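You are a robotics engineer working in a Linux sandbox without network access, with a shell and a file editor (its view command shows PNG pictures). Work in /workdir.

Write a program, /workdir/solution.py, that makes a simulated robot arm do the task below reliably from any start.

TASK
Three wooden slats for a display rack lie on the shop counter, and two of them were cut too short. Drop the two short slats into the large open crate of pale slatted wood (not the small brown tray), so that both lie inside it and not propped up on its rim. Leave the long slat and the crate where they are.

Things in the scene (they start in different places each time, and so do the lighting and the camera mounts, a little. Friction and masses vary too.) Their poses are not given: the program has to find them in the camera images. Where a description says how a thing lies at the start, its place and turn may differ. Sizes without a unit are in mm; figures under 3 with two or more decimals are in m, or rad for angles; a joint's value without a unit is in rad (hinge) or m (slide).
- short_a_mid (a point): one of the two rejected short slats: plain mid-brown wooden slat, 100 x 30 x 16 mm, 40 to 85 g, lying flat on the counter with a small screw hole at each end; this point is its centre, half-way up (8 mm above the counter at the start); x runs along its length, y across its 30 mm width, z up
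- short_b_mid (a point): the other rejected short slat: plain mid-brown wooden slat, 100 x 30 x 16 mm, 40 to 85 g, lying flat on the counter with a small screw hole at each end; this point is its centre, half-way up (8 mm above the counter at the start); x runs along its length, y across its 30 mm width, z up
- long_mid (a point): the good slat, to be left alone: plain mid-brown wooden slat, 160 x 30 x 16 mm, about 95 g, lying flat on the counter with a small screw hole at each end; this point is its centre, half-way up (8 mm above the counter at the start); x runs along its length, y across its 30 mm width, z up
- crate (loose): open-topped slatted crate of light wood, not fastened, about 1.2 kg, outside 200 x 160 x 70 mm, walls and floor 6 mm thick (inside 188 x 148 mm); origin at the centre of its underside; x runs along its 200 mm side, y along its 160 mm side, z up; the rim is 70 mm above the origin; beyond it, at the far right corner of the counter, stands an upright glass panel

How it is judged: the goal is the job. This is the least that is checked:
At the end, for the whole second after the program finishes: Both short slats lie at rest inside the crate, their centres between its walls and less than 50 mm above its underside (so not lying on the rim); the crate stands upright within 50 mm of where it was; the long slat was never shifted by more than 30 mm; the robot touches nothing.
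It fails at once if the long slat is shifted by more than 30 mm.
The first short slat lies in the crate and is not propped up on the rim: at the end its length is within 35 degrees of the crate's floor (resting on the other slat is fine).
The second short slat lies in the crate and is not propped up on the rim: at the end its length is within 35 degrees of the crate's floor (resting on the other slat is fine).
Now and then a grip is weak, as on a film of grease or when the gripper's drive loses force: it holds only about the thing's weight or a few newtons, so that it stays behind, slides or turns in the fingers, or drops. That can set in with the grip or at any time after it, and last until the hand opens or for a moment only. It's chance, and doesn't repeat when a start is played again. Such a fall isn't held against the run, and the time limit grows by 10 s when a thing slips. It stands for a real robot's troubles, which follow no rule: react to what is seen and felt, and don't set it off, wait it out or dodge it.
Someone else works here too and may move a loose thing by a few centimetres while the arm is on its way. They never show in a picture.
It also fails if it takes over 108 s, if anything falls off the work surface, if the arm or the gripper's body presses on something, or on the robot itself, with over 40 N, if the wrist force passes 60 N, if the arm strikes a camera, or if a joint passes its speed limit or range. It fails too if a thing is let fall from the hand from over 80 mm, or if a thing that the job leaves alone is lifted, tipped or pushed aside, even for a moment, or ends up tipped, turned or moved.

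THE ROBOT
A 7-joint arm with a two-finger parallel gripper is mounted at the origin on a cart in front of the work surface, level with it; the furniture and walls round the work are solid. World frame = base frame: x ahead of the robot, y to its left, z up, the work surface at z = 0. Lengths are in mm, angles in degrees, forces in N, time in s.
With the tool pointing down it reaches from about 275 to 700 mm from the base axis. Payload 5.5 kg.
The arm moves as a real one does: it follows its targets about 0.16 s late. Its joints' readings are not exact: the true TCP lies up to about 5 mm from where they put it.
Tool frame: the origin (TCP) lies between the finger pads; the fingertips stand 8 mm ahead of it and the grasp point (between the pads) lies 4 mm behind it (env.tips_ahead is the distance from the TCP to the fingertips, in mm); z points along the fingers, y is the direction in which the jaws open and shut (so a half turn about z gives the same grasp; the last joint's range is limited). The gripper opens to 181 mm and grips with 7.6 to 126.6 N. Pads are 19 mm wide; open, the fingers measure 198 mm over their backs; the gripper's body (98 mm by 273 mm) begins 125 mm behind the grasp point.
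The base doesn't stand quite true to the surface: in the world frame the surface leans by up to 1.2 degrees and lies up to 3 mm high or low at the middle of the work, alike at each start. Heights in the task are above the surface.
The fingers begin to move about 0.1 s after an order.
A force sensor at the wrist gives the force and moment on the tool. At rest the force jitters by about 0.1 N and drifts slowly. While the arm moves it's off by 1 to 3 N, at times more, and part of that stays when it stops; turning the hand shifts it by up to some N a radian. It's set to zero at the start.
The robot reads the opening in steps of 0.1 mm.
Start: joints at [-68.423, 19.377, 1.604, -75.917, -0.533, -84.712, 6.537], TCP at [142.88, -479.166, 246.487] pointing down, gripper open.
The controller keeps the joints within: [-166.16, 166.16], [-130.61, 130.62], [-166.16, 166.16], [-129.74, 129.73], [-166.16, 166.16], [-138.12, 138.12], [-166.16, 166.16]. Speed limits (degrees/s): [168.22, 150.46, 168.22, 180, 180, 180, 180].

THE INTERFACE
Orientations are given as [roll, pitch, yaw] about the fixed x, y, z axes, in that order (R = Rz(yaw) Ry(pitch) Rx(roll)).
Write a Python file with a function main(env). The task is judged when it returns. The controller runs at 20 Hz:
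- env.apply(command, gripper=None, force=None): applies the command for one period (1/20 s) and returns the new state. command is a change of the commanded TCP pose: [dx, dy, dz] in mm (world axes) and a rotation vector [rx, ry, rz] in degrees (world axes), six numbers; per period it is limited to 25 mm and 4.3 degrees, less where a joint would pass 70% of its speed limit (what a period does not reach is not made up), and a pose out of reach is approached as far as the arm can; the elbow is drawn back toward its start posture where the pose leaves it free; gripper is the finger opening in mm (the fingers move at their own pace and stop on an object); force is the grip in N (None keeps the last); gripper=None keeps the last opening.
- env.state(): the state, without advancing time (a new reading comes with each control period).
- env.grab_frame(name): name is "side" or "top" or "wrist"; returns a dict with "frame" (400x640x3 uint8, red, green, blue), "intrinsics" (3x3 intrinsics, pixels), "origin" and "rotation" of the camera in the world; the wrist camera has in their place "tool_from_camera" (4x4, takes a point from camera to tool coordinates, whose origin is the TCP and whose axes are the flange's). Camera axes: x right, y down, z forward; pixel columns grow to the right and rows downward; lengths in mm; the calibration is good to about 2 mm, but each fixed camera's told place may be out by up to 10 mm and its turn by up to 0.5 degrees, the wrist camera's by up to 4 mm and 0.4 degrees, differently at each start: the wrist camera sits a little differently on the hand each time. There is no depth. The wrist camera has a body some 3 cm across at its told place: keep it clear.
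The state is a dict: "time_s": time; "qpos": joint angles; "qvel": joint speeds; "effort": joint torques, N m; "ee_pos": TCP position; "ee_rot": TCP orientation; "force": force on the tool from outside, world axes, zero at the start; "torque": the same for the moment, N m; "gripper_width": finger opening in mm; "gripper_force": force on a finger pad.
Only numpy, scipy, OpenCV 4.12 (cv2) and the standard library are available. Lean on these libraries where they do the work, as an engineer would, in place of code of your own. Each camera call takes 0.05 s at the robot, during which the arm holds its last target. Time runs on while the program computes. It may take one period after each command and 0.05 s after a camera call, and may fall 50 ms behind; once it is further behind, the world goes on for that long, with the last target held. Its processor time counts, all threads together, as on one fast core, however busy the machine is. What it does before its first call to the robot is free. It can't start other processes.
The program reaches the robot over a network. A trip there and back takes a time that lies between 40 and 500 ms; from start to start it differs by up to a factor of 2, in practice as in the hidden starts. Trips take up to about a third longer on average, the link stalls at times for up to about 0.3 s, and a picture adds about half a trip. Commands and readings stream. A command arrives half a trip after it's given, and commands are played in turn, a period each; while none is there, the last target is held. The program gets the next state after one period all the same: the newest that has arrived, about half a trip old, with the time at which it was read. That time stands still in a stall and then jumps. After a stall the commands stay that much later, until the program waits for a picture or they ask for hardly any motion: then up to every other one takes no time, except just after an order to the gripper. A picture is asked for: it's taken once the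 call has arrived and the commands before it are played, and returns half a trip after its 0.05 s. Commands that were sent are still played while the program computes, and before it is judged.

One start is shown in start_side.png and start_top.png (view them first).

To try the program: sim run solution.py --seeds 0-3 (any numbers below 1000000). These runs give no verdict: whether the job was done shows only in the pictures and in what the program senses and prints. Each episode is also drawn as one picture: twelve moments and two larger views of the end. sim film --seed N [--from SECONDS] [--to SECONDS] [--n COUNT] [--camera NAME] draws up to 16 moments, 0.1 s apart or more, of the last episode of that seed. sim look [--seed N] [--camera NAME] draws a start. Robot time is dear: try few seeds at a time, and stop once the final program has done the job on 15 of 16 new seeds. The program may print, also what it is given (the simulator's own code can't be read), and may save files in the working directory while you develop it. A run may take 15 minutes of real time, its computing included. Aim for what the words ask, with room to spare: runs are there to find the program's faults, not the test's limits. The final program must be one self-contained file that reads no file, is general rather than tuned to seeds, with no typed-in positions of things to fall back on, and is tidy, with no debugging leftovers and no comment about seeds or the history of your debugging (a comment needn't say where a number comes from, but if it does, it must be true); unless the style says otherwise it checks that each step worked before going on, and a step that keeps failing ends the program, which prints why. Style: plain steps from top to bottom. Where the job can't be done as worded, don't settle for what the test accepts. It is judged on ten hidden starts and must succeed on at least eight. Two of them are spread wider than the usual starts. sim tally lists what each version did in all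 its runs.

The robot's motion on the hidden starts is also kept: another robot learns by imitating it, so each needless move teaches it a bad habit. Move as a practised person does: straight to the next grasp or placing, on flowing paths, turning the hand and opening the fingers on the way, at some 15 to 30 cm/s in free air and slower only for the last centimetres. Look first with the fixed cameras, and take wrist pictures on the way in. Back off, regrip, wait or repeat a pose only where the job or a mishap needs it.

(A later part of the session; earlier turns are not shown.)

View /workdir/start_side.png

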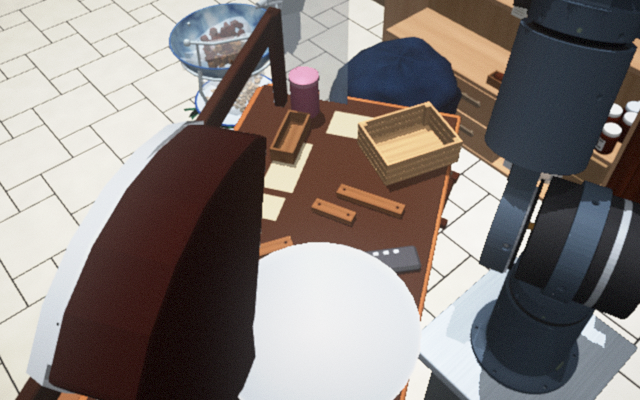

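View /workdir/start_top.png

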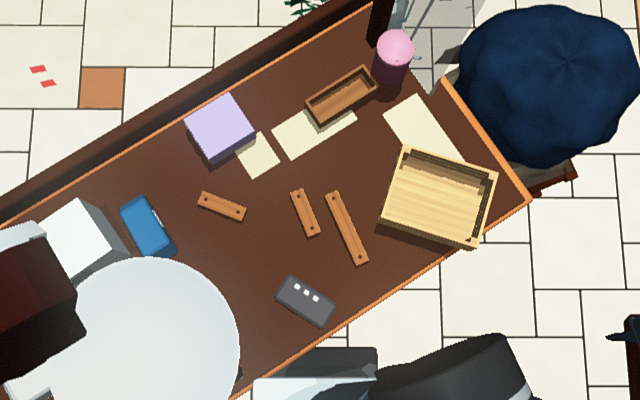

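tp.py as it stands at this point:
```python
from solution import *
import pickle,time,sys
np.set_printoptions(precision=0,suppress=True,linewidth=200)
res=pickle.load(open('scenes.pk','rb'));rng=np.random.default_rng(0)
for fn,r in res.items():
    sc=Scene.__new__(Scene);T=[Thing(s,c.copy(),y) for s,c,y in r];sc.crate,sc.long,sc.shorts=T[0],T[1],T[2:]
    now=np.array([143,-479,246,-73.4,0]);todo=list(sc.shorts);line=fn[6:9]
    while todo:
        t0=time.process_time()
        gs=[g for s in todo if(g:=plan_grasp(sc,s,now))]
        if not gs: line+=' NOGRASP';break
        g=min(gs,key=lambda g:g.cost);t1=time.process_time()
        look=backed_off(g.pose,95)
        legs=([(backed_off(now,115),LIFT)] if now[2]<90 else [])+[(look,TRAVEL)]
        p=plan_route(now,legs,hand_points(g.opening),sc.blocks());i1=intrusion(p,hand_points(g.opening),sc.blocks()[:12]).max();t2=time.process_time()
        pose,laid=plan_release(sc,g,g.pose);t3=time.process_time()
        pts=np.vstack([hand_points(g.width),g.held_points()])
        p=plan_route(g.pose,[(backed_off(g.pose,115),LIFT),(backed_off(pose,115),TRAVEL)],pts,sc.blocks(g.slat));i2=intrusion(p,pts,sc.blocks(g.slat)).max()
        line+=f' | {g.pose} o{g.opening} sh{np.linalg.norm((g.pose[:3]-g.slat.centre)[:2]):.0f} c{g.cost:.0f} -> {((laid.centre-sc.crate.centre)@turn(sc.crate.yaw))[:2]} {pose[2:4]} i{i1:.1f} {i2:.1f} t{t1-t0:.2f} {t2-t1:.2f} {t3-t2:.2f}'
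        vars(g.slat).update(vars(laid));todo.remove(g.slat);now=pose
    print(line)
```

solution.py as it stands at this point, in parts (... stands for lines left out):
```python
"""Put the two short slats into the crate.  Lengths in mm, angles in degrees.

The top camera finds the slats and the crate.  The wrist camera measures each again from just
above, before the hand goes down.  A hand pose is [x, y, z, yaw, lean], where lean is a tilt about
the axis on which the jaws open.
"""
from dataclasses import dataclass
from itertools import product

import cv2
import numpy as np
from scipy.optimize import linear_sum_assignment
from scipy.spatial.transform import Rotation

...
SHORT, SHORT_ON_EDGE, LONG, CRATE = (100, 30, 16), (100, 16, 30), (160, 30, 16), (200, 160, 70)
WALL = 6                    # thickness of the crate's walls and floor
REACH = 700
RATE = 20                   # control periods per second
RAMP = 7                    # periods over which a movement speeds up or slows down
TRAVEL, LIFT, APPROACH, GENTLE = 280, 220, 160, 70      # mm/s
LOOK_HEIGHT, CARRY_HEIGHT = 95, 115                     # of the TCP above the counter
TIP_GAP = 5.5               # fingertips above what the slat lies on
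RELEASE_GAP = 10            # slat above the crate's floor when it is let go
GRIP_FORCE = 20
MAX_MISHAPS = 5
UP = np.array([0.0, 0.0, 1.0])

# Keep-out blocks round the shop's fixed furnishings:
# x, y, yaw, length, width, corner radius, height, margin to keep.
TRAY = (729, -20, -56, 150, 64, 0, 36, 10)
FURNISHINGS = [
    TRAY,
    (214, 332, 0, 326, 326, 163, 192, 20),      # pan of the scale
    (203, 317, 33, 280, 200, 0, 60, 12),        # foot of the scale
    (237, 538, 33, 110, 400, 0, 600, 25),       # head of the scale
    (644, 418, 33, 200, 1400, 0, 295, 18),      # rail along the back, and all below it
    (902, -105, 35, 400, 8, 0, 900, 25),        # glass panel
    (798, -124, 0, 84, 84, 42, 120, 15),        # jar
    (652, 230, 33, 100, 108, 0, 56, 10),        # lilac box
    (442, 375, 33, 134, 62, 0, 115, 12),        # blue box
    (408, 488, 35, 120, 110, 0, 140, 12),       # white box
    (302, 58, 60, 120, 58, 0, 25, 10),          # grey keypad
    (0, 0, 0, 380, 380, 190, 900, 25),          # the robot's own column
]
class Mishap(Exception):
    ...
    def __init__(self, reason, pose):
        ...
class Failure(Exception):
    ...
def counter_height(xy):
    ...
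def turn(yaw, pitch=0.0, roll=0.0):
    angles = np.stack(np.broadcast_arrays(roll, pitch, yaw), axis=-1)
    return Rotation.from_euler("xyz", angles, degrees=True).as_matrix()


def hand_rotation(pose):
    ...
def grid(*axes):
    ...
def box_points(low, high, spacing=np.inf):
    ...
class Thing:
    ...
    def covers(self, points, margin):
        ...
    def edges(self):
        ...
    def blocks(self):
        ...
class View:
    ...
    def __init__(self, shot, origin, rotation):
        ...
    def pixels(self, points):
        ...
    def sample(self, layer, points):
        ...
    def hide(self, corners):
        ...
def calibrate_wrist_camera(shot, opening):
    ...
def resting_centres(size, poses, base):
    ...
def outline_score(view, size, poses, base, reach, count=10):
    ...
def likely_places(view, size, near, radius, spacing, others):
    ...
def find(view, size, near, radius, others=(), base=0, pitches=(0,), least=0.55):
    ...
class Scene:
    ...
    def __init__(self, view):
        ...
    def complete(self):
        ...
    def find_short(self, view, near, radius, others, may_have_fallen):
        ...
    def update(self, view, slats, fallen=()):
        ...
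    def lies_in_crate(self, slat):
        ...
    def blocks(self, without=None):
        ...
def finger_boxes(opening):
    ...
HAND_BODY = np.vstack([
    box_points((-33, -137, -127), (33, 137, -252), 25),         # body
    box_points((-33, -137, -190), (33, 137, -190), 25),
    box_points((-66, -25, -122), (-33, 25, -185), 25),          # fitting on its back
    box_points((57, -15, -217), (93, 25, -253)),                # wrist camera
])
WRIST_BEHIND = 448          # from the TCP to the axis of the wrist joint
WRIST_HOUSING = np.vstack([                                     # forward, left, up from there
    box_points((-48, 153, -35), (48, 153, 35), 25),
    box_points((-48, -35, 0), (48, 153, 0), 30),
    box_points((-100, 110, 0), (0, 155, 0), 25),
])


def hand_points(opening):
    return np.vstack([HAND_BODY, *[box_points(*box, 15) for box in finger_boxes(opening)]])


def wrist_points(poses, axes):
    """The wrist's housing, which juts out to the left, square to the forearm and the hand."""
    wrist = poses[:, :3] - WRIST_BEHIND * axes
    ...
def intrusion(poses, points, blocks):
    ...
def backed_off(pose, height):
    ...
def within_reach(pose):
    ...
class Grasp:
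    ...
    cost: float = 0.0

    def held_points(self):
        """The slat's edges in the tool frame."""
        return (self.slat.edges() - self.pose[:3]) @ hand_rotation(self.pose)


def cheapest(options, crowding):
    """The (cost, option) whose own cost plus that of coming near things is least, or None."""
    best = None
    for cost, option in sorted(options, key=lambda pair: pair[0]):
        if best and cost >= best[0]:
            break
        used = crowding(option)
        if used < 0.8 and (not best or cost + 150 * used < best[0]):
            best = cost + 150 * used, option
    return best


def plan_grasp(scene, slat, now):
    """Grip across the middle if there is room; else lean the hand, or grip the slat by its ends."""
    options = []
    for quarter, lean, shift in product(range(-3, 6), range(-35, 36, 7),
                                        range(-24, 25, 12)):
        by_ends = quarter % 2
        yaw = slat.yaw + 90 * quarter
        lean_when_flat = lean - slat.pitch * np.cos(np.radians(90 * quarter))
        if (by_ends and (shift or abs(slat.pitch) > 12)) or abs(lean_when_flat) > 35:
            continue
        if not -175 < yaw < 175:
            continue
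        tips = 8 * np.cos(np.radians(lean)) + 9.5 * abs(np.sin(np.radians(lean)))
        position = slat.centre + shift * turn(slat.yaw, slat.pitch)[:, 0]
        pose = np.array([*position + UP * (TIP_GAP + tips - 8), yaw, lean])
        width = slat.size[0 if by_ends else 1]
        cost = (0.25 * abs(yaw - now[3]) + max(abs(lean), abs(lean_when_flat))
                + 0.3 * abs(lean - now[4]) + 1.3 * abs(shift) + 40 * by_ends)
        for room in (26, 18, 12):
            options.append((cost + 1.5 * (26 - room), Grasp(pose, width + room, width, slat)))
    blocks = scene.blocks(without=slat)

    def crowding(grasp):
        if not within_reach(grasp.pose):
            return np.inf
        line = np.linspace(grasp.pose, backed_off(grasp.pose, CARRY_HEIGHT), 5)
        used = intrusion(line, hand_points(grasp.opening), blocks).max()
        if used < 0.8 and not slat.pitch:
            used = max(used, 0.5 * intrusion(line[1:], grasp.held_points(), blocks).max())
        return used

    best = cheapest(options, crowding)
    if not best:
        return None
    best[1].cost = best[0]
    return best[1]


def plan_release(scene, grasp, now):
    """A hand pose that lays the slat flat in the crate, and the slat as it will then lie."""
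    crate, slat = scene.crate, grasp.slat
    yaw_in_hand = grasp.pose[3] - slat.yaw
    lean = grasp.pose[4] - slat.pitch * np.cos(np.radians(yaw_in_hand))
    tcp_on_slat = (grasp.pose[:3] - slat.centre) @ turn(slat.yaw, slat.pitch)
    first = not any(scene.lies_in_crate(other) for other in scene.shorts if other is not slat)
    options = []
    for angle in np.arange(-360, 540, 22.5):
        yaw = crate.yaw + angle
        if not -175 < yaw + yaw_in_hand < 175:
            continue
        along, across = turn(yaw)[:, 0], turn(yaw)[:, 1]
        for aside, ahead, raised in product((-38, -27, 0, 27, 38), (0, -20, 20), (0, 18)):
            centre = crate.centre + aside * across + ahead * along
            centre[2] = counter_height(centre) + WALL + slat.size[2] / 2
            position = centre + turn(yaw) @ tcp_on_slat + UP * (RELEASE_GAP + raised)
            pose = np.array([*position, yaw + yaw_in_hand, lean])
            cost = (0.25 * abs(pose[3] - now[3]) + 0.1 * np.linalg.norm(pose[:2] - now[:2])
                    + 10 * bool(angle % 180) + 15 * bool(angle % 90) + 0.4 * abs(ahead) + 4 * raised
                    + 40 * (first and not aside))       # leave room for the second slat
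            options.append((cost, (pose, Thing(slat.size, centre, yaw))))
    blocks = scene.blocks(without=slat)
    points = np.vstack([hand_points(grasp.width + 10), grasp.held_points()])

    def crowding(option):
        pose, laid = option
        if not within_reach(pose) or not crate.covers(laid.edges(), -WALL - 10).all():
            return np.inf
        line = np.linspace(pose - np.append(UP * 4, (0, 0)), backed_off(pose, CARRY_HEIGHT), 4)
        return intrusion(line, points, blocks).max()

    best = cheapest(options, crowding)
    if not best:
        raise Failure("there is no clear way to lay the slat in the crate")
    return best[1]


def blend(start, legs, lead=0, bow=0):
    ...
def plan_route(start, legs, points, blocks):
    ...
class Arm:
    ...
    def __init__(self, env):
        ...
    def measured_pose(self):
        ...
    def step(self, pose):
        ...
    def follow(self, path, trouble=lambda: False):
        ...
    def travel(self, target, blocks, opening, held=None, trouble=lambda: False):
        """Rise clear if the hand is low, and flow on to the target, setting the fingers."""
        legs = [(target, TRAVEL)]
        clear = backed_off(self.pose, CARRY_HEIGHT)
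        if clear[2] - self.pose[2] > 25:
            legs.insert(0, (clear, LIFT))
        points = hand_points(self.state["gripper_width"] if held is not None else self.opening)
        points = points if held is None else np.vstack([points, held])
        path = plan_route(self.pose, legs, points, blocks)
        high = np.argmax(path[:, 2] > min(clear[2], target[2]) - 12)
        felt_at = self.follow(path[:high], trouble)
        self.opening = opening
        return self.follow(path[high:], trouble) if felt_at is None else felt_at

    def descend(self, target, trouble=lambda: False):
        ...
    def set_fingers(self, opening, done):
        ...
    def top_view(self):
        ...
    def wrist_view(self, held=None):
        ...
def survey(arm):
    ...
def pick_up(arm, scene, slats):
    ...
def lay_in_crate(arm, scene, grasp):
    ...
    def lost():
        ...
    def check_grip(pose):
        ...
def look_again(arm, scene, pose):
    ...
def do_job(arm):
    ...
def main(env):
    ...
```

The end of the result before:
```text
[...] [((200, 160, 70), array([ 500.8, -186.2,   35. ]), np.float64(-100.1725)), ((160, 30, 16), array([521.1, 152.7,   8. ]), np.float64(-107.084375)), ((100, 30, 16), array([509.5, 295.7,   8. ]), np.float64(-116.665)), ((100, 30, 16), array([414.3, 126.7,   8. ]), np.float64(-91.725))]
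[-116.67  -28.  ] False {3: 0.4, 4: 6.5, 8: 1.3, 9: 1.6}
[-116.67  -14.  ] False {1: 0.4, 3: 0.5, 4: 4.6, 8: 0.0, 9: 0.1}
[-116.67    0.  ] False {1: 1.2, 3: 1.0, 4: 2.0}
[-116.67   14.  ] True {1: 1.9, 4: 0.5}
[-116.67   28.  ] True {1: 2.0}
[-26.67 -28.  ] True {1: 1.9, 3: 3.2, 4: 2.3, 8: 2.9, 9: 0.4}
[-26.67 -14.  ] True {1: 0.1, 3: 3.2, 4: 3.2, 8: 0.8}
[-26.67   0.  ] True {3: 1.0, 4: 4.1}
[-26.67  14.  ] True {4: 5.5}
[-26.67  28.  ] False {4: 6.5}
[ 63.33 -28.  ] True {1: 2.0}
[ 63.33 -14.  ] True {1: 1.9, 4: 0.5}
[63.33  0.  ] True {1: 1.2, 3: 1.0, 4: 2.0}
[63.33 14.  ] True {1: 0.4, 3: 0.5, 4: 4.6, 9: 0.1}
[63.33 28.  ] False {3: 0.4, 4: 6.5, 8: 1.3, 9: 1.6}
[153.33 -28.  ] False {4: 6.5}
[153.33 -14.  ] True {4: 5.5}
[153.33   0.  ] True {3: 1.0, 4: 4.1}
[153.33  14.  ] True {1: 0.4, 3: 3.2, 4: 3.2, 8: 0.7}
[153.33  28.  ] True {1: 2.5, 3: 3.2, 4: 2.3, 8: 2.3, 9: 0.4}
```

```bash
cd /workdir; cat solution.py > probe.py; cat >> probe.py <<'E'

def main(env):
    np.set_printoptions(precision=1,suppress=True)
    arm=Arm(env);arm.opening=0
    def go(*p): arm.follow(blend(arm.pose,[(np.array(p,float),200)],0,0))
    def probe(d,dist,v=.12):
        for k in range(12):arm.step(arm.pose)
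        f0=arm.state['force'];d=np.append(d,(0,0));start=arm.pose
        for k in range(int(dist/v)):
            arm.step(arm.pose+v*d)
            if np.linalg.norm(arm.state['force']-f0)>3:break
        s=arm.state;print('end',s['ee_pos'],s['force']-f0,'moved',k*v,'cmd',arm.pose,s['qpos']);go(*start);return s['ee_pos']
    go(450,-100,250,-60,0);go(349,197,260,-45,0);go(349,197,168,-45,0)
    p=probe([-.707,.707,0],40);print('pan radius',np.hypot(*(p[:2]-(214,332)))-9.5)
    go(349,197,260,-45,0);go(320,226,222,-45,0)
    p=probe([0,0,-1],45);print('pan top',p[2]-8)
    go(320,226,300,-45,0);go(540,200,300,33,0);go(570,290,245,33,0)
    n=np.array([.839,.545,0]);p=probe(n,48);print('rail',p@n+9.5)
E
sim run probe.py --seeds 3
```

```text
seed 3: stopped at 45.67 s: the arm or the gripper's body pressed on something with over 40 N (arm wrist1 on screen_1_c9) (45.67 s)
  peaks (forces smoothed over 0.04 s; joint_speed as a share of its limit): {'wrist_N': 24.43, 'joint_speed': 0.44}; upsets: ['short_a was moved 25 mm at 3.2 s']
  printed:
    end [334.7 211.1 168.5] [ 2.5 -2.  -0.8] moved 21.599999999999998 cmd [333.6 212.4 168.  -45.    0. ] [  45.4   10.2   -6.3 -101.6    1.1  -68.2   83.9]
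    pan radius 161.37514940845656
    end [320.1 225.7 194.2] [-0.6  0.1  4.2] moved 29.4 cmd [320.  226.  192.5 -45.    0. ] [ 49.    8.7  -6.8 -99.    1.  -72.4  87. ]
    pan top 186.1608902728586
seed 3 drawn, picture: /workdir/pics/film_15_3.png
1 run
```

```bash
cd /workdir; sim film --seed 3 --from 30 --to 45.7 --n 8 --camera top; sim film --seed 3 --from 30 --to 45.7 --n 8 --camera wrist
```

View /workdir/pics/film_15_3.png

```text
picture: /workdir/pics/part_1_3.png
picture: /workdir/pics/part_2_3.png
```

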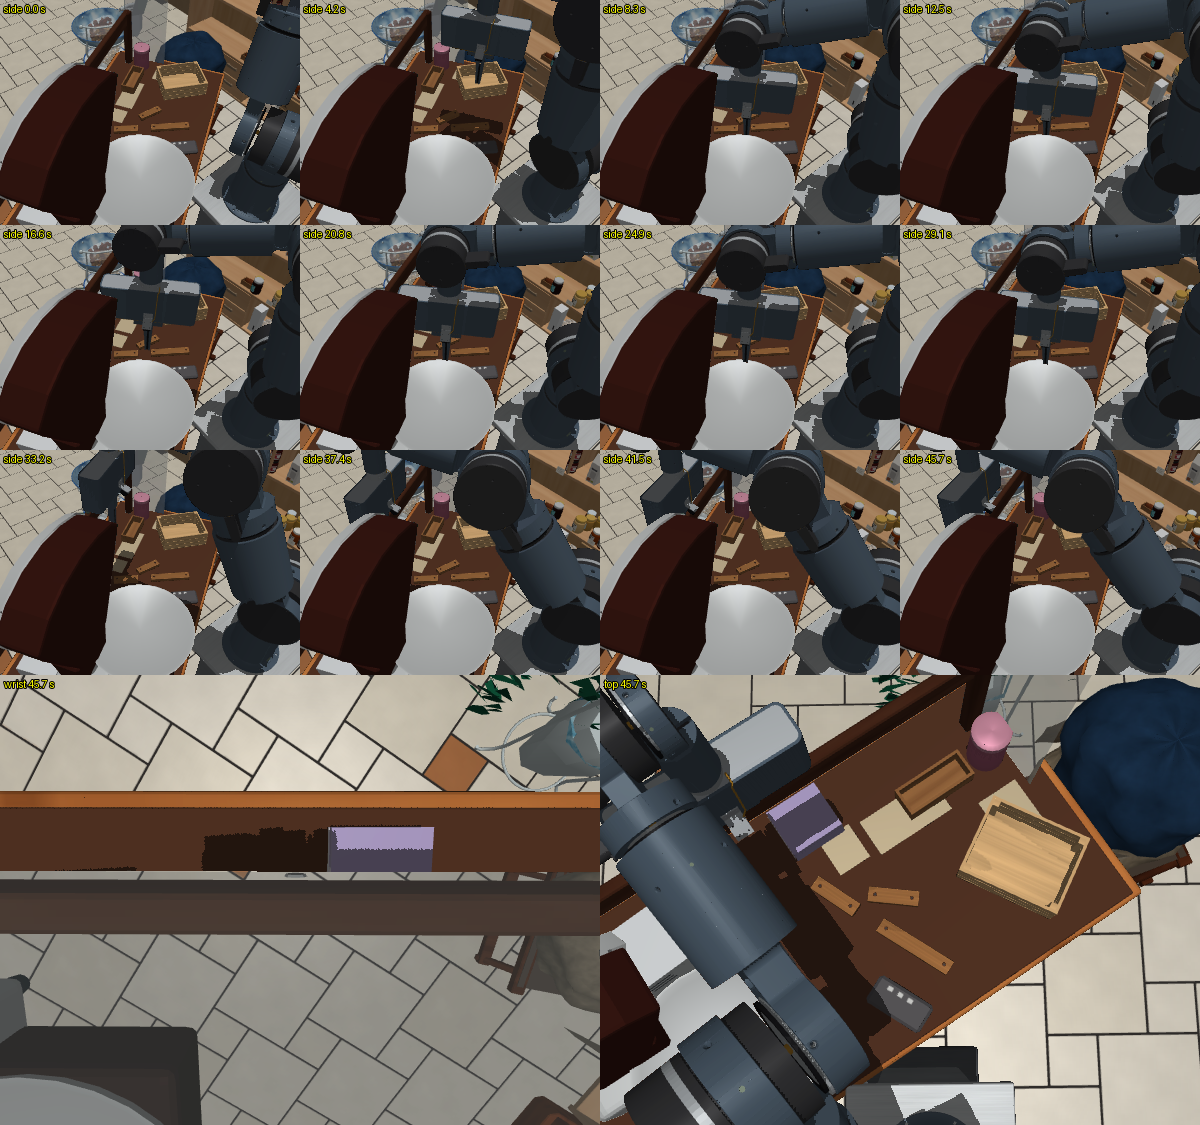

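```bash
cd /workdir; python3 - <<'E'
s=open('solution.py').read()
def rep(a,b):
    global s
    assert s.count(a)==1,(a,s.count(a));s=s.replace(a,b)
rep("(214, 332, 0, 326, 326, 163, 192, 20), ","(214, 332, 0, 324, 324, 162, 188, 14), ")
rep("""    (644, 418, 33, 200, 1400, 0, 295, 18),      # rail along the back, and all below it
""","""    (650, 422, 33, 200, 1400, 0, 295, 18),      # rail along the back, and all below it
    (671, 436, 33, 200, 1400, 0, 1000, 20),     # glass screen above the rail
""")
rep("# glass panel","# glass panel in the corner")
rep("range(-24, 25, 12)","range(-36, 37, 12)")
rep("from itertools import product","from functools import cache\nfrom itertools import product")
rep("def hand_points(opening):","@cache\ndef hand_points(opening):")
rep("for room in (26, 18, 12):","for room in (26, 14):")
rep("cost = (0.25 * abs(yaw - now[3]) +","cost = (turning_cost(yaw - now[3]) +")
rep("cost = (0.25 * abs(pose[3] - now[3]) +","cost = (turning_cost(pose[3] - now[3]) +")
rep("4 * raised","2.5 * raised")
rep('''def cheapest(options, crowding):
    """The (cost, option) whose own cost plus that of coming near things is least, or None."""
    best = None
    for cost, option in sorted(options, key=lambda pair: pair[0]):
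        if best and cost >= best[0]:
            break
        used = crowding(option)
        if used < 0.8 and (not best or cost + 150 * used < best[0]):
            best = cost + 150 * used, option
    return best
''','''def turning_cost(angle):
    return 0.2 * abs(angle) + 0.0015 * angle ** 2


def cheapest(options, crowding):
    """The (cost, option) whose own cost plus that of coming near things is least, or None.
    `crowding` yields an option's intrusions one by one, so that poor options are dropped early."""
    best = None
    for cost, option in sorted(options, key=lambda pair: pair[0]):
        allowed = min(0.8, (best[0] - cost) / 150) if best else 0.8
        if allowed <= 0:
            break
        worst = 0
        for used in crowding(option):
            worst = max(worst, used)
            if worst >= allowed:
                break
        else:
            best = cost + 150 * worst, option
    return best
''')
rep('''        if not within_reach(grasp.pose):
            return np.inf
        line = np.linspace(grasp.pose, backed_off(grasp.pose, CARRY_HEIGHT), 5)
        used = intrusion(line, hand_points(grasp.opening), blocks).max()
        if used < 0.8 and not slat.pitch:
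            used = max(used, 0.5 * intrusion(line[1:], grasp.held_points(), blocks).max())
        return used
''','''        yield intrusion(grasp.pose[None], hand_points(grasp.opening), blocks).max()
        yield 0 if within_reach(grasp.pose) else np.inf
        way_out = np.linspace(grasp.pose, backed_off(grasp.pose, CARRY_HEIGHT), 5)[1:]
        yield intrusion(way_out, hand_points(grasp.opening), blocks).max()
        if not slat.pitch:
            yield 0.5 * intrusion(way_out, grasp.held_points(), blocks).max()
''')
rep('''        if not within_reach(pose) or not crate.covers(laid.edges(), -WALL - 10).all():
            return np.inf
        line = np.linspace(pose - np.append(UP * 4, (0, 0)), backed_off(pose, CARRY_HEIGHT), 4)
        return intrusion(line, points, blocks).max()
''','''        lowest = pose - (0, 0, 4, 0, 0)
        yield intrusion(lowest[None], points, blocks).max()
        yield 0 if within_reach(pose) and crate.covers(laid.edges(), -WALL - 10).all() else np.inf
        way_in = np.linspace(pose, backed_off(pose, CARRY_HEIGHT), 4)[1:]
        yield intrusion(way_in, points, blocks).max()
''')
rep("hand_points(self.state[\"gripper_width\"] if held is not None else self.opening)","hand_points(round(self.opening if held is None else self.state[\"gripper_width\"]))")
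rep("""    angles = np.stack(np.broadcast_arrays(roll, pitch, yaw), axis=-1)
""","""    angles = np.stack(np.broadcast_arrays(roll, pitch, yaw), axis=-1)
""")
open('solution.py','w').write(s)
E
sed -i 's/\[:12\]/[:13]/' tp.py; OMP_NUM_THREADS=1 python3 tp.py
```

```text
100 | [ 565.   17.   14. -116.    0.] o56 sh0 c11 -> [ -0. -27.] [  30. -115.] i0.0 0.0 t0.05 0.01 0.02 | [ 481.  194.   18. -112.   35.] o56 sh24 c77 -> [-20.  27.] [  33. -115.] i0.0 0.0 t0.04 0.01 0.02
101 | [ 639.   87.   15. -125.    7.] o56 sh0 c23 -> [-0. 27.] [  31. -116.] i0.0 0.0 t0.02 0.01 0.02 | [433. 216.  17. -86.  28.] o56 sh0 c42 -> [ -0. -27.] [  34. -116.] i0.0 0.0 t0.01 0.01 0.02
102 | [ 588.  103.   14. -122.    0.] o56 sh0 c13 -> [ -0. -27.] [  29. -104.] i0.0 0.0 t0.02 0.01 0.02 | [ 435.  120.   15. -111.    7.] o56 sh0 c11 -> [ 0. 27.] [  30. -104.] i0.0 0.0 t0.01 0.01 0.02
103 | [ 432.  -20.   14. -122.    0.] o56 sh0 c13 -> [ -0. -27.] [  30. -123.] i0.0 0.0 t0.02 0.01 0.02 | [ 427.  131.   16. -112.   21.] o56 sh0 c30 -> [ 0. 27.] [  33. -123.] i0.0 0.0 t0.01 0.01 0.02
104 | [ 456.  -21.   14. -145.    0.] o56 sh0 c22 -> [ -0. -27.] [  31. -119.] i0.0 0.0 t0.06 0.01 0.02 | [522. 265.  18. -98.  35.] o56 sh36 c97 -> [-20.  27.] [  34. -119.] i0.0 0.0 t0.04 0.01 0.02
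105 | [ 425.   35.   14. -106.    0.] o56 sh0 c8 -> [  0. -27.] [  31. -114.] i0.0 0.0 t0.02 0.01 0.02 | [ 541.   21.   14. -109.    0.] o56 sh0 c1 -> [-0. 27.] [  31. -114.] i0.0 0.0 t0.01 0.01 0.02
106 | [ 446.  122.   15. -130.    7.] o56 sh0 c28 -> [  0. -27.] [  32. -106.] i0.0 0.0 t0.02 0.02 0.02 | [410. 175.  14. -37.   0.] o126 sh0 c63 -> [-0. 27.] [ 30. -16.] i0.0 0.0 t0.02 0.01 0.02
107 | [472.  47.  14. -80.   0.] o56 sh0 c1 -> [-38.   0.] [ 30. -29.] i0.0 0.0 t0.08 0.01 0.02 | [371. 212.  16. -15.  21.] o126 sh0 c129 -> [  0. -38.] [ 51. -29.] i0.0 0.5 t0.07 0.01 0.04
108 | [ 534.   55.   14. -100.    0.] o56 sh0 c7 -> [  0. -27.] [  30. -108.] i0.0 0.0 t0.02 0.01 0.02 | [ 479.  168.   16. -114.   14.] o56 sh0 c19 -> [ 0. 27.] [  32. -108.] i0.0 0.0 t0.01 0.01 0.02
109 | [ 450.  -42.   14. -108.    0.] o56 sh0 c9 -> [ -0. -27.] [  29. -134.] i0.0 0.0 t0.02 0.01 0.02 | [477. 206.  14. -42.   0.] o126 sh0 c71 -> [ 0. 27.] [ 29. -44.] i0.0 0.0 t0.03 0.01 0.02
110 | [ 422.   29.   14. -105.    0.] o56 sh0 c8 -> [ -0. -27.] [  29. -113.] i0.0 0.0 t0.03 0.01 0.02 | [ 488.  226.   18. -100.   35.] o56 sh0 c48 -> [-20.  27.] [  32. -113.] i0.0 0.0 t0.02 0.01 0.02
111 | [465. 144.  14. -80.   0.] o56 sh0 c1 -> [ -0. -27.] [ 29. -89.] i0.0 0.0 t0.02 0.01 0.02 | [535. 167.  16. -92.  14.] o56 sh0 c19 -> [ -0. -27.] [ 49. -89.] i0.0 0.0 t0.01 0.01 0.04
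112 | [ 427.   56.   15. -140.    7.] o56 sh0 c29 -> [ -0. -27.] [  32. -105.] i0.0 0.0 t0.02 0.02 0.02 | [ 515.  191.   16. -128.   14.] o56 sh0 c21 -> [ 0. 27.] [  32. -105.] i0.0 0.0 t0.01 0.01 0.02
113 | [ 543.  123.   16. -138.   14.] o56 sh0 c37 -> [  0. -27.] [  33. -104.] i0.0 0.0 t0.03 0.01 0.02 | [500. 237.  18. -82.  35.] o56 sh0 c46 -> [-20.  27.] [  34. -104.] i0.0 0.0 t0.02 0.01 0.02
114 | [400. 151.  14. -81.   0.] o56 sh0 c2 -> [-38.  -0.] [ 29. -47.] i0.0 0.0 t0.02 0.03 0.02 | [ 498.   41.   14. -112.    0.] o56 sh0 c19 -> [27.  0.] [ 30. -47.] i0.0 0.0 t0.01 0.01 0.02
115 | [535. 182.  16. -89.  21.] o56 sh0 c31 -> [  0. -27.] [  34. -109.] i0.0 0.0 t0.04 0.01 0.02 | [403. 214.  16. -35.  14.] o126 sh0 c79 -> [ 0. 27.] [ 33. -19.] i0.0 0.0 t0.03 0.01 0.02
116 | [459. 172.  14. -70.   0.] o56 sh0 c1 -> [ -0. -27.] [  31. -100.] i0.0 0.0 t0.02 0.01 0.02 | [ 569.   53.   14. -121.    0.] o56 sh0 c5 -> [20. 27.] [  31. -100.] i0.0 0.1 t0.01 0.01 0.02
117 | [ 592.   23.   14. -117.    0.] o56 sh0 c12 -> [ -0. -27.] [  30. -107.] i0.0 0.0 t0.01 0.01 0.02 | [ 530.  128.   14. -125.    0.] o56 sh0 c4 -> [ 0. 27.] [  30. -107.] i0.0 0.0 t0.01 0.01 0.02
118 | [478. 204.  14. -75.   0.] o56 sh0 c0 -> [-38.   0.] [ 30. -23.] i0.0 0.0 t0.02 0.01 0.02 | [548.  78.  14.  39.   0.] o56 sh0 c18 -> [27.  0.] [ 31. -23.] i0.0 0.0 t0.01 0.01 0.02
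119 | [ 524.  112.   14. -126.    0.] o56 sh0 c14 -> [ -0. -27.] [  30. -116.] i0.0 0.0 t0.02 0.01 0.02 | [429. 161.  14. -36.   0.] o126 sh0 c65 -> [ 0. 27.] [ 30. -26.] i0.0 0.0 t0.03 0.01 0.02
120 | [488.   5.  14. -95.   0.] o56 sh0 c5 -> [-38.   0.] [ 30. -44.] i0.0 0.0 t0.02 0.01 0.02 | [ 505.  143.   14. -111.    0.] o56 sh0 c20 -> [27.  0.] [ 31. -44.] i0.0 0.0 t0.01 0.01 0.02
121 | [ 528.   52.   14. -104.    0.] o56 sh0 c8 -> [ -0. -27.] [ 29. -93.] i0.0 0.4 t0.02 0.01 0.02 | [ 478.  122.   14. -125.    0.] o56 sh0 c8 -> [ 0. 27.] [ 28. -93.] i0.0 0.0 t0.01 0.01 0.02
122 | [ 466.   98.   15. -136.    7.] o56 sh0 c28 -> [  0. -27.] [  31. -120.] i0.0 0.0 t0.04 0.01 0.02 | [438. 256.  15. -24.   7.] o126 sh0 c101 -> [-0. 27.] [ 31. -30.] i0.1 0.1 t0.04 0.01 0.02
123 | [ 452.   47.   14. -139.    0.] o56 sh0 c20 -> [ -0. -27.] [  31. -101.] i0.0 0.0 t0.01 0.01 0.02 | [ 559.   24.   14. -142.    0.] o56 sh0 c11 -> [ 0. 27.] [  30. -101.] i0.0 0.0 t0.01 0.01 0.02
124 | [459.  30.  14. -94.   0.] o56 sh0 c5 -> [  0. -27.] [ 29. -99.] i0.0 0.0 t0.02 0.01 0.02 | [ 533.   72.   14. -103.    0.] o56 sh0 c1 -> [  0. -27.] [ 47. -99.] i0.0 0.0 t0.01 0.01 0.03
125 | [ 449.  103.   15. -134.    7.] o56 sh0 c27 -> [ -0. -27.] [  30. -100.] i0.0 0.0 t0.04 0.02 0.02 | [570. 159.  14.  12.   0.] o126 sh0 c83 -> [ 0. 38.] [ 29. -10.] i0.0 0.0 t0.04 0.01 0.02
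126 | [425. 193.  16. -83.  21.] o56 sh0 c29 -> [  0. -27.] [  34. -124.] i0.0 0.0 t0.04 0.02 0.02 | [534. 160.  14.  32.   0.] o126 sh0 c114 -> [ 0. 27.] [ 31. -34.] i0.0 0.0 t0.04 0.01 0.02
127 | [538. 116.  14. -80.   0.] o56 sh0 c1 -> [  0. -27.] [  30. -105.] i0.0 0.0 t0.02 0.01 0.02 | [433.  53.  14. -97.   0.] o56 sh0 c2 -> [ 0. 27.] [  29. -105.] i0.0 0.0 t0.01 0.01 0.02
128 | [424.  19.  14. -79.   0.] o56 sh0 c1 -> [ -0. -27.] [ 30. -89.] i0.0 0.0 t0.05 0.01 0.02 | [372. 228.  17. -29.  28.] o126 sh0 c94 -> [-38.  -0.] [ 50. -89.] i0.0 0.2 t0.05 0.01 0.06
129 | [584.  34.  14. -96.   0.] o56 sh0 c5 -> [  0. -27.] [  30. -112.] i0.0 0.4 t0.02 0.01 0.02 | [430. 122.  14. -98.   0.] o56 sh0 c3 -> [-0. 27.] [  29. -112.] i0.0 0.0 t0.01 0.01 0.02
130 | [ 446.  115.   14. -103.    0.] o56 sh0 c7 -> [  0. -27.] [  30. -123.] i0.0 0.0 t0.02 0.02 0.02 | [ 524.   -1.   14. -132.    0.] o56 sh0 c2 -> [-0. 27.] [  30. -123.] i0.0 0.0 t0.01 0.01 0.02
131 | [414. 127.  14. -92.   0.] o56 sh0 c4 -> [ -0. -27.] [  31. -100.] i0.0 0.0 t0.09 0.02 0.02 NOGRASP
132 | [423.  -9.  14. -85.   0.] o56 sh0 c3 -> [  0. -27.] [  30. -116.] i0.0 0.0 t0.02 0.01 0.02 | [ 494.  148.   14. -102.    0.] o56 sh0 c3 -> [-0. 27.] [  29. -116.] i0.0 0.0 t0.01 0.01 0.02
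133 | [429. -47.  14. -98.   0.] o56 sh0 c6 -> [ -0. -27.] [ 30. -89.] i0.0 0.0 t0.02 0.01 0.02 | [516.  52.  14. -99.   0.] o56 sh0 c2 -> [-20.  27.] [ 29. -89.] i0.0 0.1 t0.01 0.01 0.02
134 | [ 457.  -23.   14. -108.    0.] o56 sh0 c9 -> [  0. -27.] [  29. -125.] i0.0 0.0 t0.03 0.01 0.02 | [538. 183.  18. -80.  35.] o56 sh0 c68 -> [-20.  27.] [  33. -125.] i0.0 0.1 t0.03 0.01 0.03
135 | [390. 213.  16. -26.  14.] o126 sh0 c71 -> [  0. -38.] [ 33. -20.] i0.0 0.0 t0.06 0.01 0.02 | [597. 136.  15.  21.  -7.] o126 sh0 c64 -> [0. 0.] [ 32. -20.] i0.0 0.0 t0.02 0.01 0.02
136 | [ 499.  162.   14. -108.    0.] o56 sh0 c9 -> [ -0. -27.] [ 29. -99.] i0.0 0.0 t0.02 0.01 0.02 | [ 546.   88.   14. -122.    0.] o56 sh0 c5 -> [ 0. 27.] [ 29. -99.] i0.0 0.0 t0.01 0.01 0.02
137 | [ 451.   60.   14. -110.    0.] o56 sh0 c9 -> [ -0. -27.] [  31. -108.] i0.0 0.0 t0.02 0.01 0.02 | [ 572.  109.   18. -147.   35.] o56 sh0 c56 -> [-20.  27.] [  34. -108.] i0.0 0.0 t0.02 0.01 0.02
138 | [569. 108.  15. -96.   7.] o56 sh0 c14 -> [ -0. -27.] [  32. -118.] i0.0 0.0 t0.03 0.01 0.02 | [ 482.  210.   18. -105.   35.] o56 sh0 c46 -> [-20.  27.] [  34. -118.] i0.0 0.0 t0.02 0.01 0.02
139 | [ 589.   -4.   14. -139.    0.] o56 sh0 c19 -> [ -0. -27.] [  30. -113.] i0.0 0.0 t0.02 0.01 0.02 | [533. 114.  14. -58.   0.] o126 sh0 c55 -> [ 0. 27.] [ 30. -23.] i0.0 0.0 t0.02 0.01 0.02
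140 | [ 464.   84.   14. -131.    0.] o56 sh0 c16 -> [  0. -27.] [  30. -141.] i0.0 0.0 t0.09 0.01 0.02 | [501. 281.  14.  40.   0.] o56 sh0 c200 -> [-0. 27.] [31. 39.] i0.8 0.8 t0.08 0.02 0.02
141 | [ 499.  191.   14. -114.    0.] o56 sh0 c11 -> [ -0. -27.] [  30. -129.] i0.1 0.0 t0.02 0.01 0.02 | [ 499.   76.   16. -140.   14.] o56 sh0 c21 -> [ 0. 27.] [  32. -129.] i0.0 0.0 t0.01 0.01 0.02
142 | [504.  80.  14. -62.   0.] o56 sh0 c2 -> [  0. -27.] [ 30. -95.] i0.0 0.0 t0.05 0.01 0.02 | [488. 217.  14. -27.   0.] o126 sh0 c105 -> [-0. 27.] [29. -5.] i0.3 0.3 t0.05 0.01 0.02
143 | [ 540.   12.   14. -110.    0.] o56 sh0 c9 -> [ -0. -27.] [  30. -122.] i0.0 0.1 t0.09 0.01 0.02 | [420. 178.  17. -36.  28.] o114 sh0 c234 -> [-38.  -0.] [  51. -122.] i0.0 1.0 t0.08 0.01 0.06
144 | [ 564.   76.   15. -140.    7.] o56 sh0 c29 -> [-0. 27.] [  31. -103.] i0.0 0.0 t0.02 0.01 0.02 | [460. 200.  16. -90.  21.] o56 sh0 c28 -> [  0. -27.] [  33. -103.] i0.0 0.0 t0.01 0.01 0.02
145 | [ 503.  189.   14. -107.    0.] o56 sh0 c8 -> [  0. -27.] [  31. -109.] i0.0 0.0 t0.02 0.01 0.02 | [428. 139.  15. -97.   7.] o56 sh0 c12 -> [-0. 27.] [  32. -109.] i0.0 0.0 t0.01 0.01 0.02
146 | [ 554.   76.   14. -117.    0.] o56 sh0 c11 -> [ 0. 27.] [  29. -104.] i0.0 0.0 t0.02 0.01 0.02 | [ 485.  186.   16. -104.   14.] o56 sh0 c18 -> [ -0. -27.] [  32. -104.] i0.0 0.0 t0.01 0.01 0.02
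147 | [ 432.  -41.   14. -108.    0.] o56 sh0 c9 -> [  0. -27.] [  31. -126.] i0.0 0.0 t0.04 0.01 0.02 | [417. 188.  18. -99.  35.] o56 sh12 c68 -> [-20.  27.] [  35. -126.] i0.0 0.0 t0.03 0.01 0.02
148 | [470. 224.  16. -88.  21.] o56 sh0 c32 -> [  0. -27.] [  34. -100.] i0.0 0.0 t0.02 0.01 0.02 | [487. 117.  14.  23.   0.] o56 sh0 c54 -> [ 0. 27.] [30. 80.] i0.0 0.0 t0.01 0.01 0.03
149 | [ 423.  -18.   14. -102.    0.] o56 sh0 c7 -> [ -0. -27.] [ 30. -86.] i0.0 0.0 t0.02 0.01 0.02 | [ 506.   35.   14. -113.    0.] o56 sh0 c6 -> [-20.  27.] [ 29. -86.] i0.0 0.0 t0.01 0.01 0.02
150 | [ 496.   28.   15. -143.    7.] o56 sh0 c30 -> [  0. -27.] [ 31. -99.] i0.0 0.0 t0.02 0.01 0.02 | [ 545.  157.   17. -140.   28.] o56 sh0 c45 -> [-0. 27.] [ 33. -99.] i0.0 0.0 t0.01 0.01 0.02
151 | [554.  72.  14. -89.   0.] o56 sh0 c3 -> [  0. -27.] [  29. -109.] i0.0 0.4 t0.07 0.01 0.02 | [420. 249.  16. -17.  14.] o126 sh0 c137 -> [-0. 27.] [ 31. -19.] i0.2 0.1 t0.06 0.01 0.02
152 | [489. -36.  14. -44.   0.] o126 sh0 c47 -> [  0. -38.] [30. -5.] i0.0 0.1 t0.03 0.01 0.02 | [514. 277.  18.  81. -35.] o56 sh0 c74 -> [  0. -27.] [51. 85.] i0.0 0.0 t0.03 0.01 0.04
153 | [484.  26.  14. -81.   0.] o56 sh0 c2 -> [-38.   0.] [ 28. -33.] i0.0 0.0 t0.02 0.01 0.02 | [537. 140.  15. -90.   7.] o56 sh0 c25 -> [27. -0.] [ 30. -33.] i0.0 0.0 t0.01 0.01 0.02
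154 | [599.  98.  16. -95.  21.] o56 sh0 c32 -> [  0. -27.] [  34. -106.] i0.0 0.0 t0.02 0.01 0.02 | [ 530.  160.   16. -135.   21.] o56 sh0 c28 -> [-0. 27.] [  34. -106.] i0.0 0.0 t0.01 0.01 0.02
155 | [ 534.   38.   14. -108.    0.] o56 sh0 c9 -> [ -0. -27.] [  31. -100.] i0.0 0.0 t0.02 0.01 0.02 | [ 424.  140.   16. -100.   14.] o56 sh0 c18 -> [-0. 27.] [  32. -100.] i0.0 0.0 t0.01 0.01 0.02
156 | [ 493.  153.   14. -119.    0.] o56 sh0 c12 -> [  0. -27.] [  29. -127.] i0.0 0.0 t0.04 0.01 0.02 | [391. 203.  18. -90.  35.] o56 sh24 c86 -> [-20.  27.] [  33. -127.] i0.0 0.4 t0.03 0.01 0.03
157 | [525.  52.  14. -93.   0.] o56 sh0 c5 -> [  0. -27.] [ 30. -96.] i0.0 0.0 t0.02 0.01 0.02 | [492. 191.  14. -58.   0.] o126 sh0 c50 -> [-0. 27.] [29. -6.] i0.0 0.0 t0.01 0.01 0.02
158 | [413. 114.  14. -56.   0.] o56 sh0 c4 -> [-38.  -0.] [ 30. -31.] i0.0 0.0 t0.02 0.01 0.02 | [ 587.   50.   14. -100.    0.] o56 sh0 c21 -> [27. -0.] [ 31. -31.] i0.0 0.0 t0.01 0.01 0.03
159 | [494.  16.  14. -96.   0.] o56 sh0 c5 -> [  0. -27.] [  31. -106.] i0.0 0.0 t0.02 0.01 0.02 | [ 523.  142.   17. -142.   28.] o56 sh0 c46 -> [-0. 27.] [  34. -106.] i0.0 0.0 t0.02 0.01 0.02
```

```bash
cd /workdir; mkdir -p dbg; cat > hooks.py <<'E'

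import pickle as _pk, os as _os
np.set_printoptions(precision=1,suppress=True,linewidth=200)
_L={'shots':[],'log':[]}
def _d(t): return f"{t.size} {t.centre} y{t.yaw:.0f} p{t.pitch:.0f} q{t.quality:.2f}"
_wv=Arm.wrist_view
def _wv2(self,held=None):
    g=self.env.grab_frame
    v=_wv(self,held);print(f"t{self.state['time_s']:.1f} look cmd {self.pose} err {self.measured_pose()-self.pose} w{self.state['gripper_width']:.1f} f{self.state['gripper_force']:.1f}");return v
Arm.wrist_view=_wv2
_vi=View.__init__
def _vi2(self,shot,o,r): _vi(self,shot,o,r);self.rec={'shot':shot,'o':o,'r':r,'things':[]};_L['shots'].append(self.rec)
View.__init__=_vi2
_up=Scene.update
def _up2(self,view,slats,fallen=()):
    c,l=self.crate,self.long;old=[s.centre for s in slats];r=_up(self,view,slats,fallen)
    T=r+[x for x,y in((self.crate,c),(self.long,l)) if x is not y];view.rec['things']=[dict(vars(t)) for t in T];view.rec['mask']=np.isnan(view.layers['slat'])
    print('    '+' | '.join(_d(t) for t in T));return r
Scene.update=_up2
_si=Scene.__init__
def _si2(self,view):
    _si(self,view);T=[t for t in(self.crate,self.long,*self.shorts) if t];view.rec['things']=[dict(vars(t)) for t in T];print('top '+' | '.join(_d(t) for t in T))
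Scene.__init__=_si2
_st=Arm.step
def _st2(self,p): _st(self,p);_L['log'].append((p,self.opening,self.state))
Arm.step=_st2
_main=main
def main(env):
    try:_main(env)
    finally:
        k=len(_os.listdir('/workdir/dbg'));_pk.dump(_L,open(f'/workdir/dbg/{k}.pk','wb'));print('dump',k)
E
cat > show.py <<'E'
from solution import *
import pickle,sys
out=[]
for k in sys.argv[1:]:
  for r in pickle.load(open(f'dbg/{k}.pk','rb'))['shots'][1:]:
    v=View(r['shot'],r['o'],r['r']);im=r['shot']['frame'].copy()
    if 'mask' in r: im[cv2.morphologyEx(r['mask'].astype('u1'),cv2.MORPH_GRADIENT,np.ones((2,2)))>0]=(255,0,255)
    for t in r['things']:
        t=Thing(**t);P=t.centre+np.array([[1,1,1],[1,-1,1],[-1,-1,1],[-1,1,1]])*np.array(t.size)/2@turn(t.yaw,t.pitch).T
        cv2.polylines(im,[(v.pixels(P)*16).astype('i4')],True,{CRATE:(0,0,255),LONG:(255,0,0)}.get(t.size,(0,255,0)),1,cv2.LINE_AA,4)
    cv2.putText(im,k,(5,330),0,.7,(255,255,0));out.append(im[:340,:,::-1])
while len(out)%3:out.append(out[0]*0)
cv2.imwrite('m.png',np.vstack([np.hstack(out[i:i+3]) for i in range(0,len(out),3)]))
E
cat solution.py hooks.py > dev.py; sim run dev.py --seeds 1-3
```

```text
seed 1: ran (21.87 s, 1.23 s of it while the program computed)
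  peaks (forces smoothed over 0.04 s; joint_speed as a share of its limit): {'wrist_N': 31.46, 'joint_speed': 0.2}
  printed:
    top (200, 160, 70) [ 567.5 -103.1   33.9] y-130 p0 q0.97 | (160, 30, 16) [417.   81.5   5.7] y-89 p0 q0.88 | (100, 30, 16) [490.  212.    2.6] y-68 p0 q0.94 | (100, 30, 16) [403.  213.5   3.7] y-98 p0 q0.87
    t4.8 look cmd [501.1 183.9  89.6 -68.4  21. ] err [-0.4  0.4  1.5  0.2 -0.1] w55.9 f0.0
        (100, 30, 16) [498.1 201.    2.7] y-69 p0 q0.89 | (100, 30, 16) [411.7 203.8   3.7] y-99 p0 q0.59 | (160, 30, 16) [424.9  70.6   5.8] y-90 p0 q0.68
    t8.8 look cmd [ 526.5 -110.3  113.8 -129.6   21. ] err [ 0.2 -0.2  0.9 -0.   0. ] w29.7 f20.0
        (200, 160, 70) [ 574.  -119.5   34.1] y-130 p0 q0.87 | (160, 30, 16) [425.6  69.6   5.8] y-90 p0 q0.82
    t12.5 look cmd [399.9 126.1  91.2 -98.6  35. ] err [ 1.2 -0.2  1.8  0.3 -0.1] w55.9 f0.0
        (100, 30, 16) [407.6 203.2   3.8] y-97 p0 q0.81 | (160, 30, 16) [421.6  71.4   5.8] y-91 p0 q0.76
    t16.9 look cmd [ 562.6 -174.5  113.9 -130.4   35. ] err [-1.4  2.6 -0.6 -0.   0. ] w29.5 f20.0
        (100, 30, 16) [560.3 -93.7  12.8] y-131 p0 q0.71 | (200, 160, 70) [ 574.  -116.9   34. ] y-129 p0 q0.89 | (160, 30, 16) [424.1  55.5   6. ] y-85 p0 q0.78
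    t20.0 look cmd [ 563.6 -172.1  113.9 -129.4   35. ] err [-1.  -0.1 -0.7 -0.1 -0.1] w42.0 f0.0
        (100, 30, 16) [558.1 -96.3  12.9] y-131 p0 q0.77 | (100, 30, 16) [ 599.9 -122.1   12.8] y-131 p0 q0.88 | (200, 160, 70) [ 572.4 -119.4   34.1] y-130 p0 q0.86 | (160, 30, 16) [422.   56.5   6. ] y-85 p0 q0.72
    Done: both short slats were seen lying in the crate.
    dump 2
seed 2: ran (22.22 s, 1.58 s of it while the program computed)
  peaks (forces smoothed over 0.04 s; joint_speed as a share of its limit): {'wrist_N': 30.94, 'joint_speed': 0.51}; upsets: ['short_a was moved 19 mm at 4.0 s']
  printed:
    top (200, 160, 70) [ 572.4 -121.3   34.1] y-93 p0 q0.97 | (160, 30, 16) [512.  219.1   2.3] y-122 p0 q0.95 | (100, 30, 16) [633.7  78.2   3.1] y-141 p0 q0.97 | (100, 30, 16) [544.   96.    3.9] y-137 p0 q0.96
    t4.9 look cmd [ 536.8   89.3   90.9 -137.1    7. ] err [-0.6 -1.8  1.4 -0.1 -0.1] w55.9 f0.0
        (100, 30, 16) [553.7  77.5   4.1] y-137 p0 q0.86 | (200, 160, 70) [ 562.8 -127.3   34.3] y-94 p0 q0.66 | (160, 30, 16) [508.6 211.1   2.4] y-124 p0 q0.68
    t8.9 look cmd [ 535.  -137.3  114.8  -94.2    0. ] err [-0.1  1.5  0.2  0.   0. ] w29.8 f19.9
        (200, 160, 70) [ 561.1 -123.3   34.3] y-93 p0 q0.80
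    t12.7 look cmd [ 618.3   65.8   90.1 -141.3   14. ] err [ 0.7 -0.5  0.9  0.1 -0. ] w55.9 f0.0
        (100, 30, 16) [622.3  73.2   3.3] y-143 p0 q0.93 | (160, 30, 16) [504.5 214.6   2.4] y-124 p0 q0.83
    t16.7 look cmd [ 560.4 -139.6  114.3  -92.6   14. ] err [-0.   1.1  1.4 -0.  -0. ] w29.7 f20.0
        (100, 30, 16) [ 535.2 -122.7   13.6] y-93 p0 q0.67 | (200, 160, 70) [ 561.7 -124.7   34.3] y-93 p0 q0.91
    t19.9 look cmd [ 561.  -141.   114.3  -92.6   14. ] err [-0.3  0.  -0.1 -0.  -0. ] w42.0 f0.0
        (100, 30, 16) [ 566.9 -124.7   13.2] y-96 p0 q0.79 | (100, 30, 16) [ 533.1 -121.2   13.6] y-93 p0 q0.80 | (200, 160, 70) [ 560.1 -124.3   34.3] y-93 p0 q0.89
    Done: both short slats were seen lying in the crate.
    dump 1
seed 3: ran (21.07 s, 1.21 s of it while the program computed)
  peaks (forces smoothed over 0.04 s; joint_speed as a share of its limit): {'wrist_N': 26.01, 'joint_speed': 0.28}; upsets: ['short_a was moved 25 mm at 3.0 s']
  printed:
    top (200, 160, 70) [ 578.6 -193.5   35.2] y-115 p0 q0.97 | (160, 30, 16) [410.1  16.    6.8] y-123 p0 q0.95 | (100, 30, 16) [510.9 170.4   3.1] y-124 p0 q0.95 | (100, 30, 16) [522.3  34.6   5.2] y-97 p0 q0.95
    t4.2 look cmd [522.3  34.6  92.2 -96.7   0. ] err [ 0.  -1.3  1.6  0.1 -0.1] w55.9 f0.0
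        (100, 30, 16) [509.1  59.3   4.9] y-97 p0 q0.70 | (160, 30, 16) [410.2  20.    6.8] y-124 p0 q0.80
    t8.0 look cmd [ 554.2 -182.   115.3 -115.2    0. ] err [-0.1  1.4  0.7  0.   0. ] w29.8 f20.0
        (200, 160, 70) [ 575.2 -184.8   35.1] y-115 p0 q0.83
    t11.9 look cmd [ 510.9  170.4   90.1 -124.1    0. ] err [-0.6 -2.2  0.8 -0.2 -0.1] w55.9 f0.0
        (100, 30, 16) [511.8 176.2   3. ] y-125 p0 q0.64
    t16.3 look cmd [ 591.  -214.4  115.4 -115.3    0. ] err [-0.8  2.1 -0.3  0.1 -0. ] w29.8 f20.0
        (100, 30, 16) [ 552.7 -170.3   14.2] y-117 p0 q0.74 | (200, 160, 70) [ 576.6 -187.4   35.1] y-115 p0 q0.77
    t19.1 look cmd [ 592.4 -217.1  115.4 -115.5    0. ] err [-1.   0.1 -1.4  0.  -0.1] w42.0 f0.0
        (100, 30, 16) [ 589.8 -219.7   14.5] y-115 p0 q0.94 | (100, 30, 16) [ 549.5 -169.1   14.2] y-116 p0 q0.72 | (200, 160, 70) [ 573.3 -187.    35.2] y-116 p0 q0.78
    Done: both short slats were seen lying in the crate.
    dump 0
seed 1 drawn, picture: /workdir/pics/film_18_1.png
seed 2 drawn, picture: /workdir/pics/film_18_2.png
seed 3 drawn, picture: /workdir/pics/film_18_3.png
3 run
```

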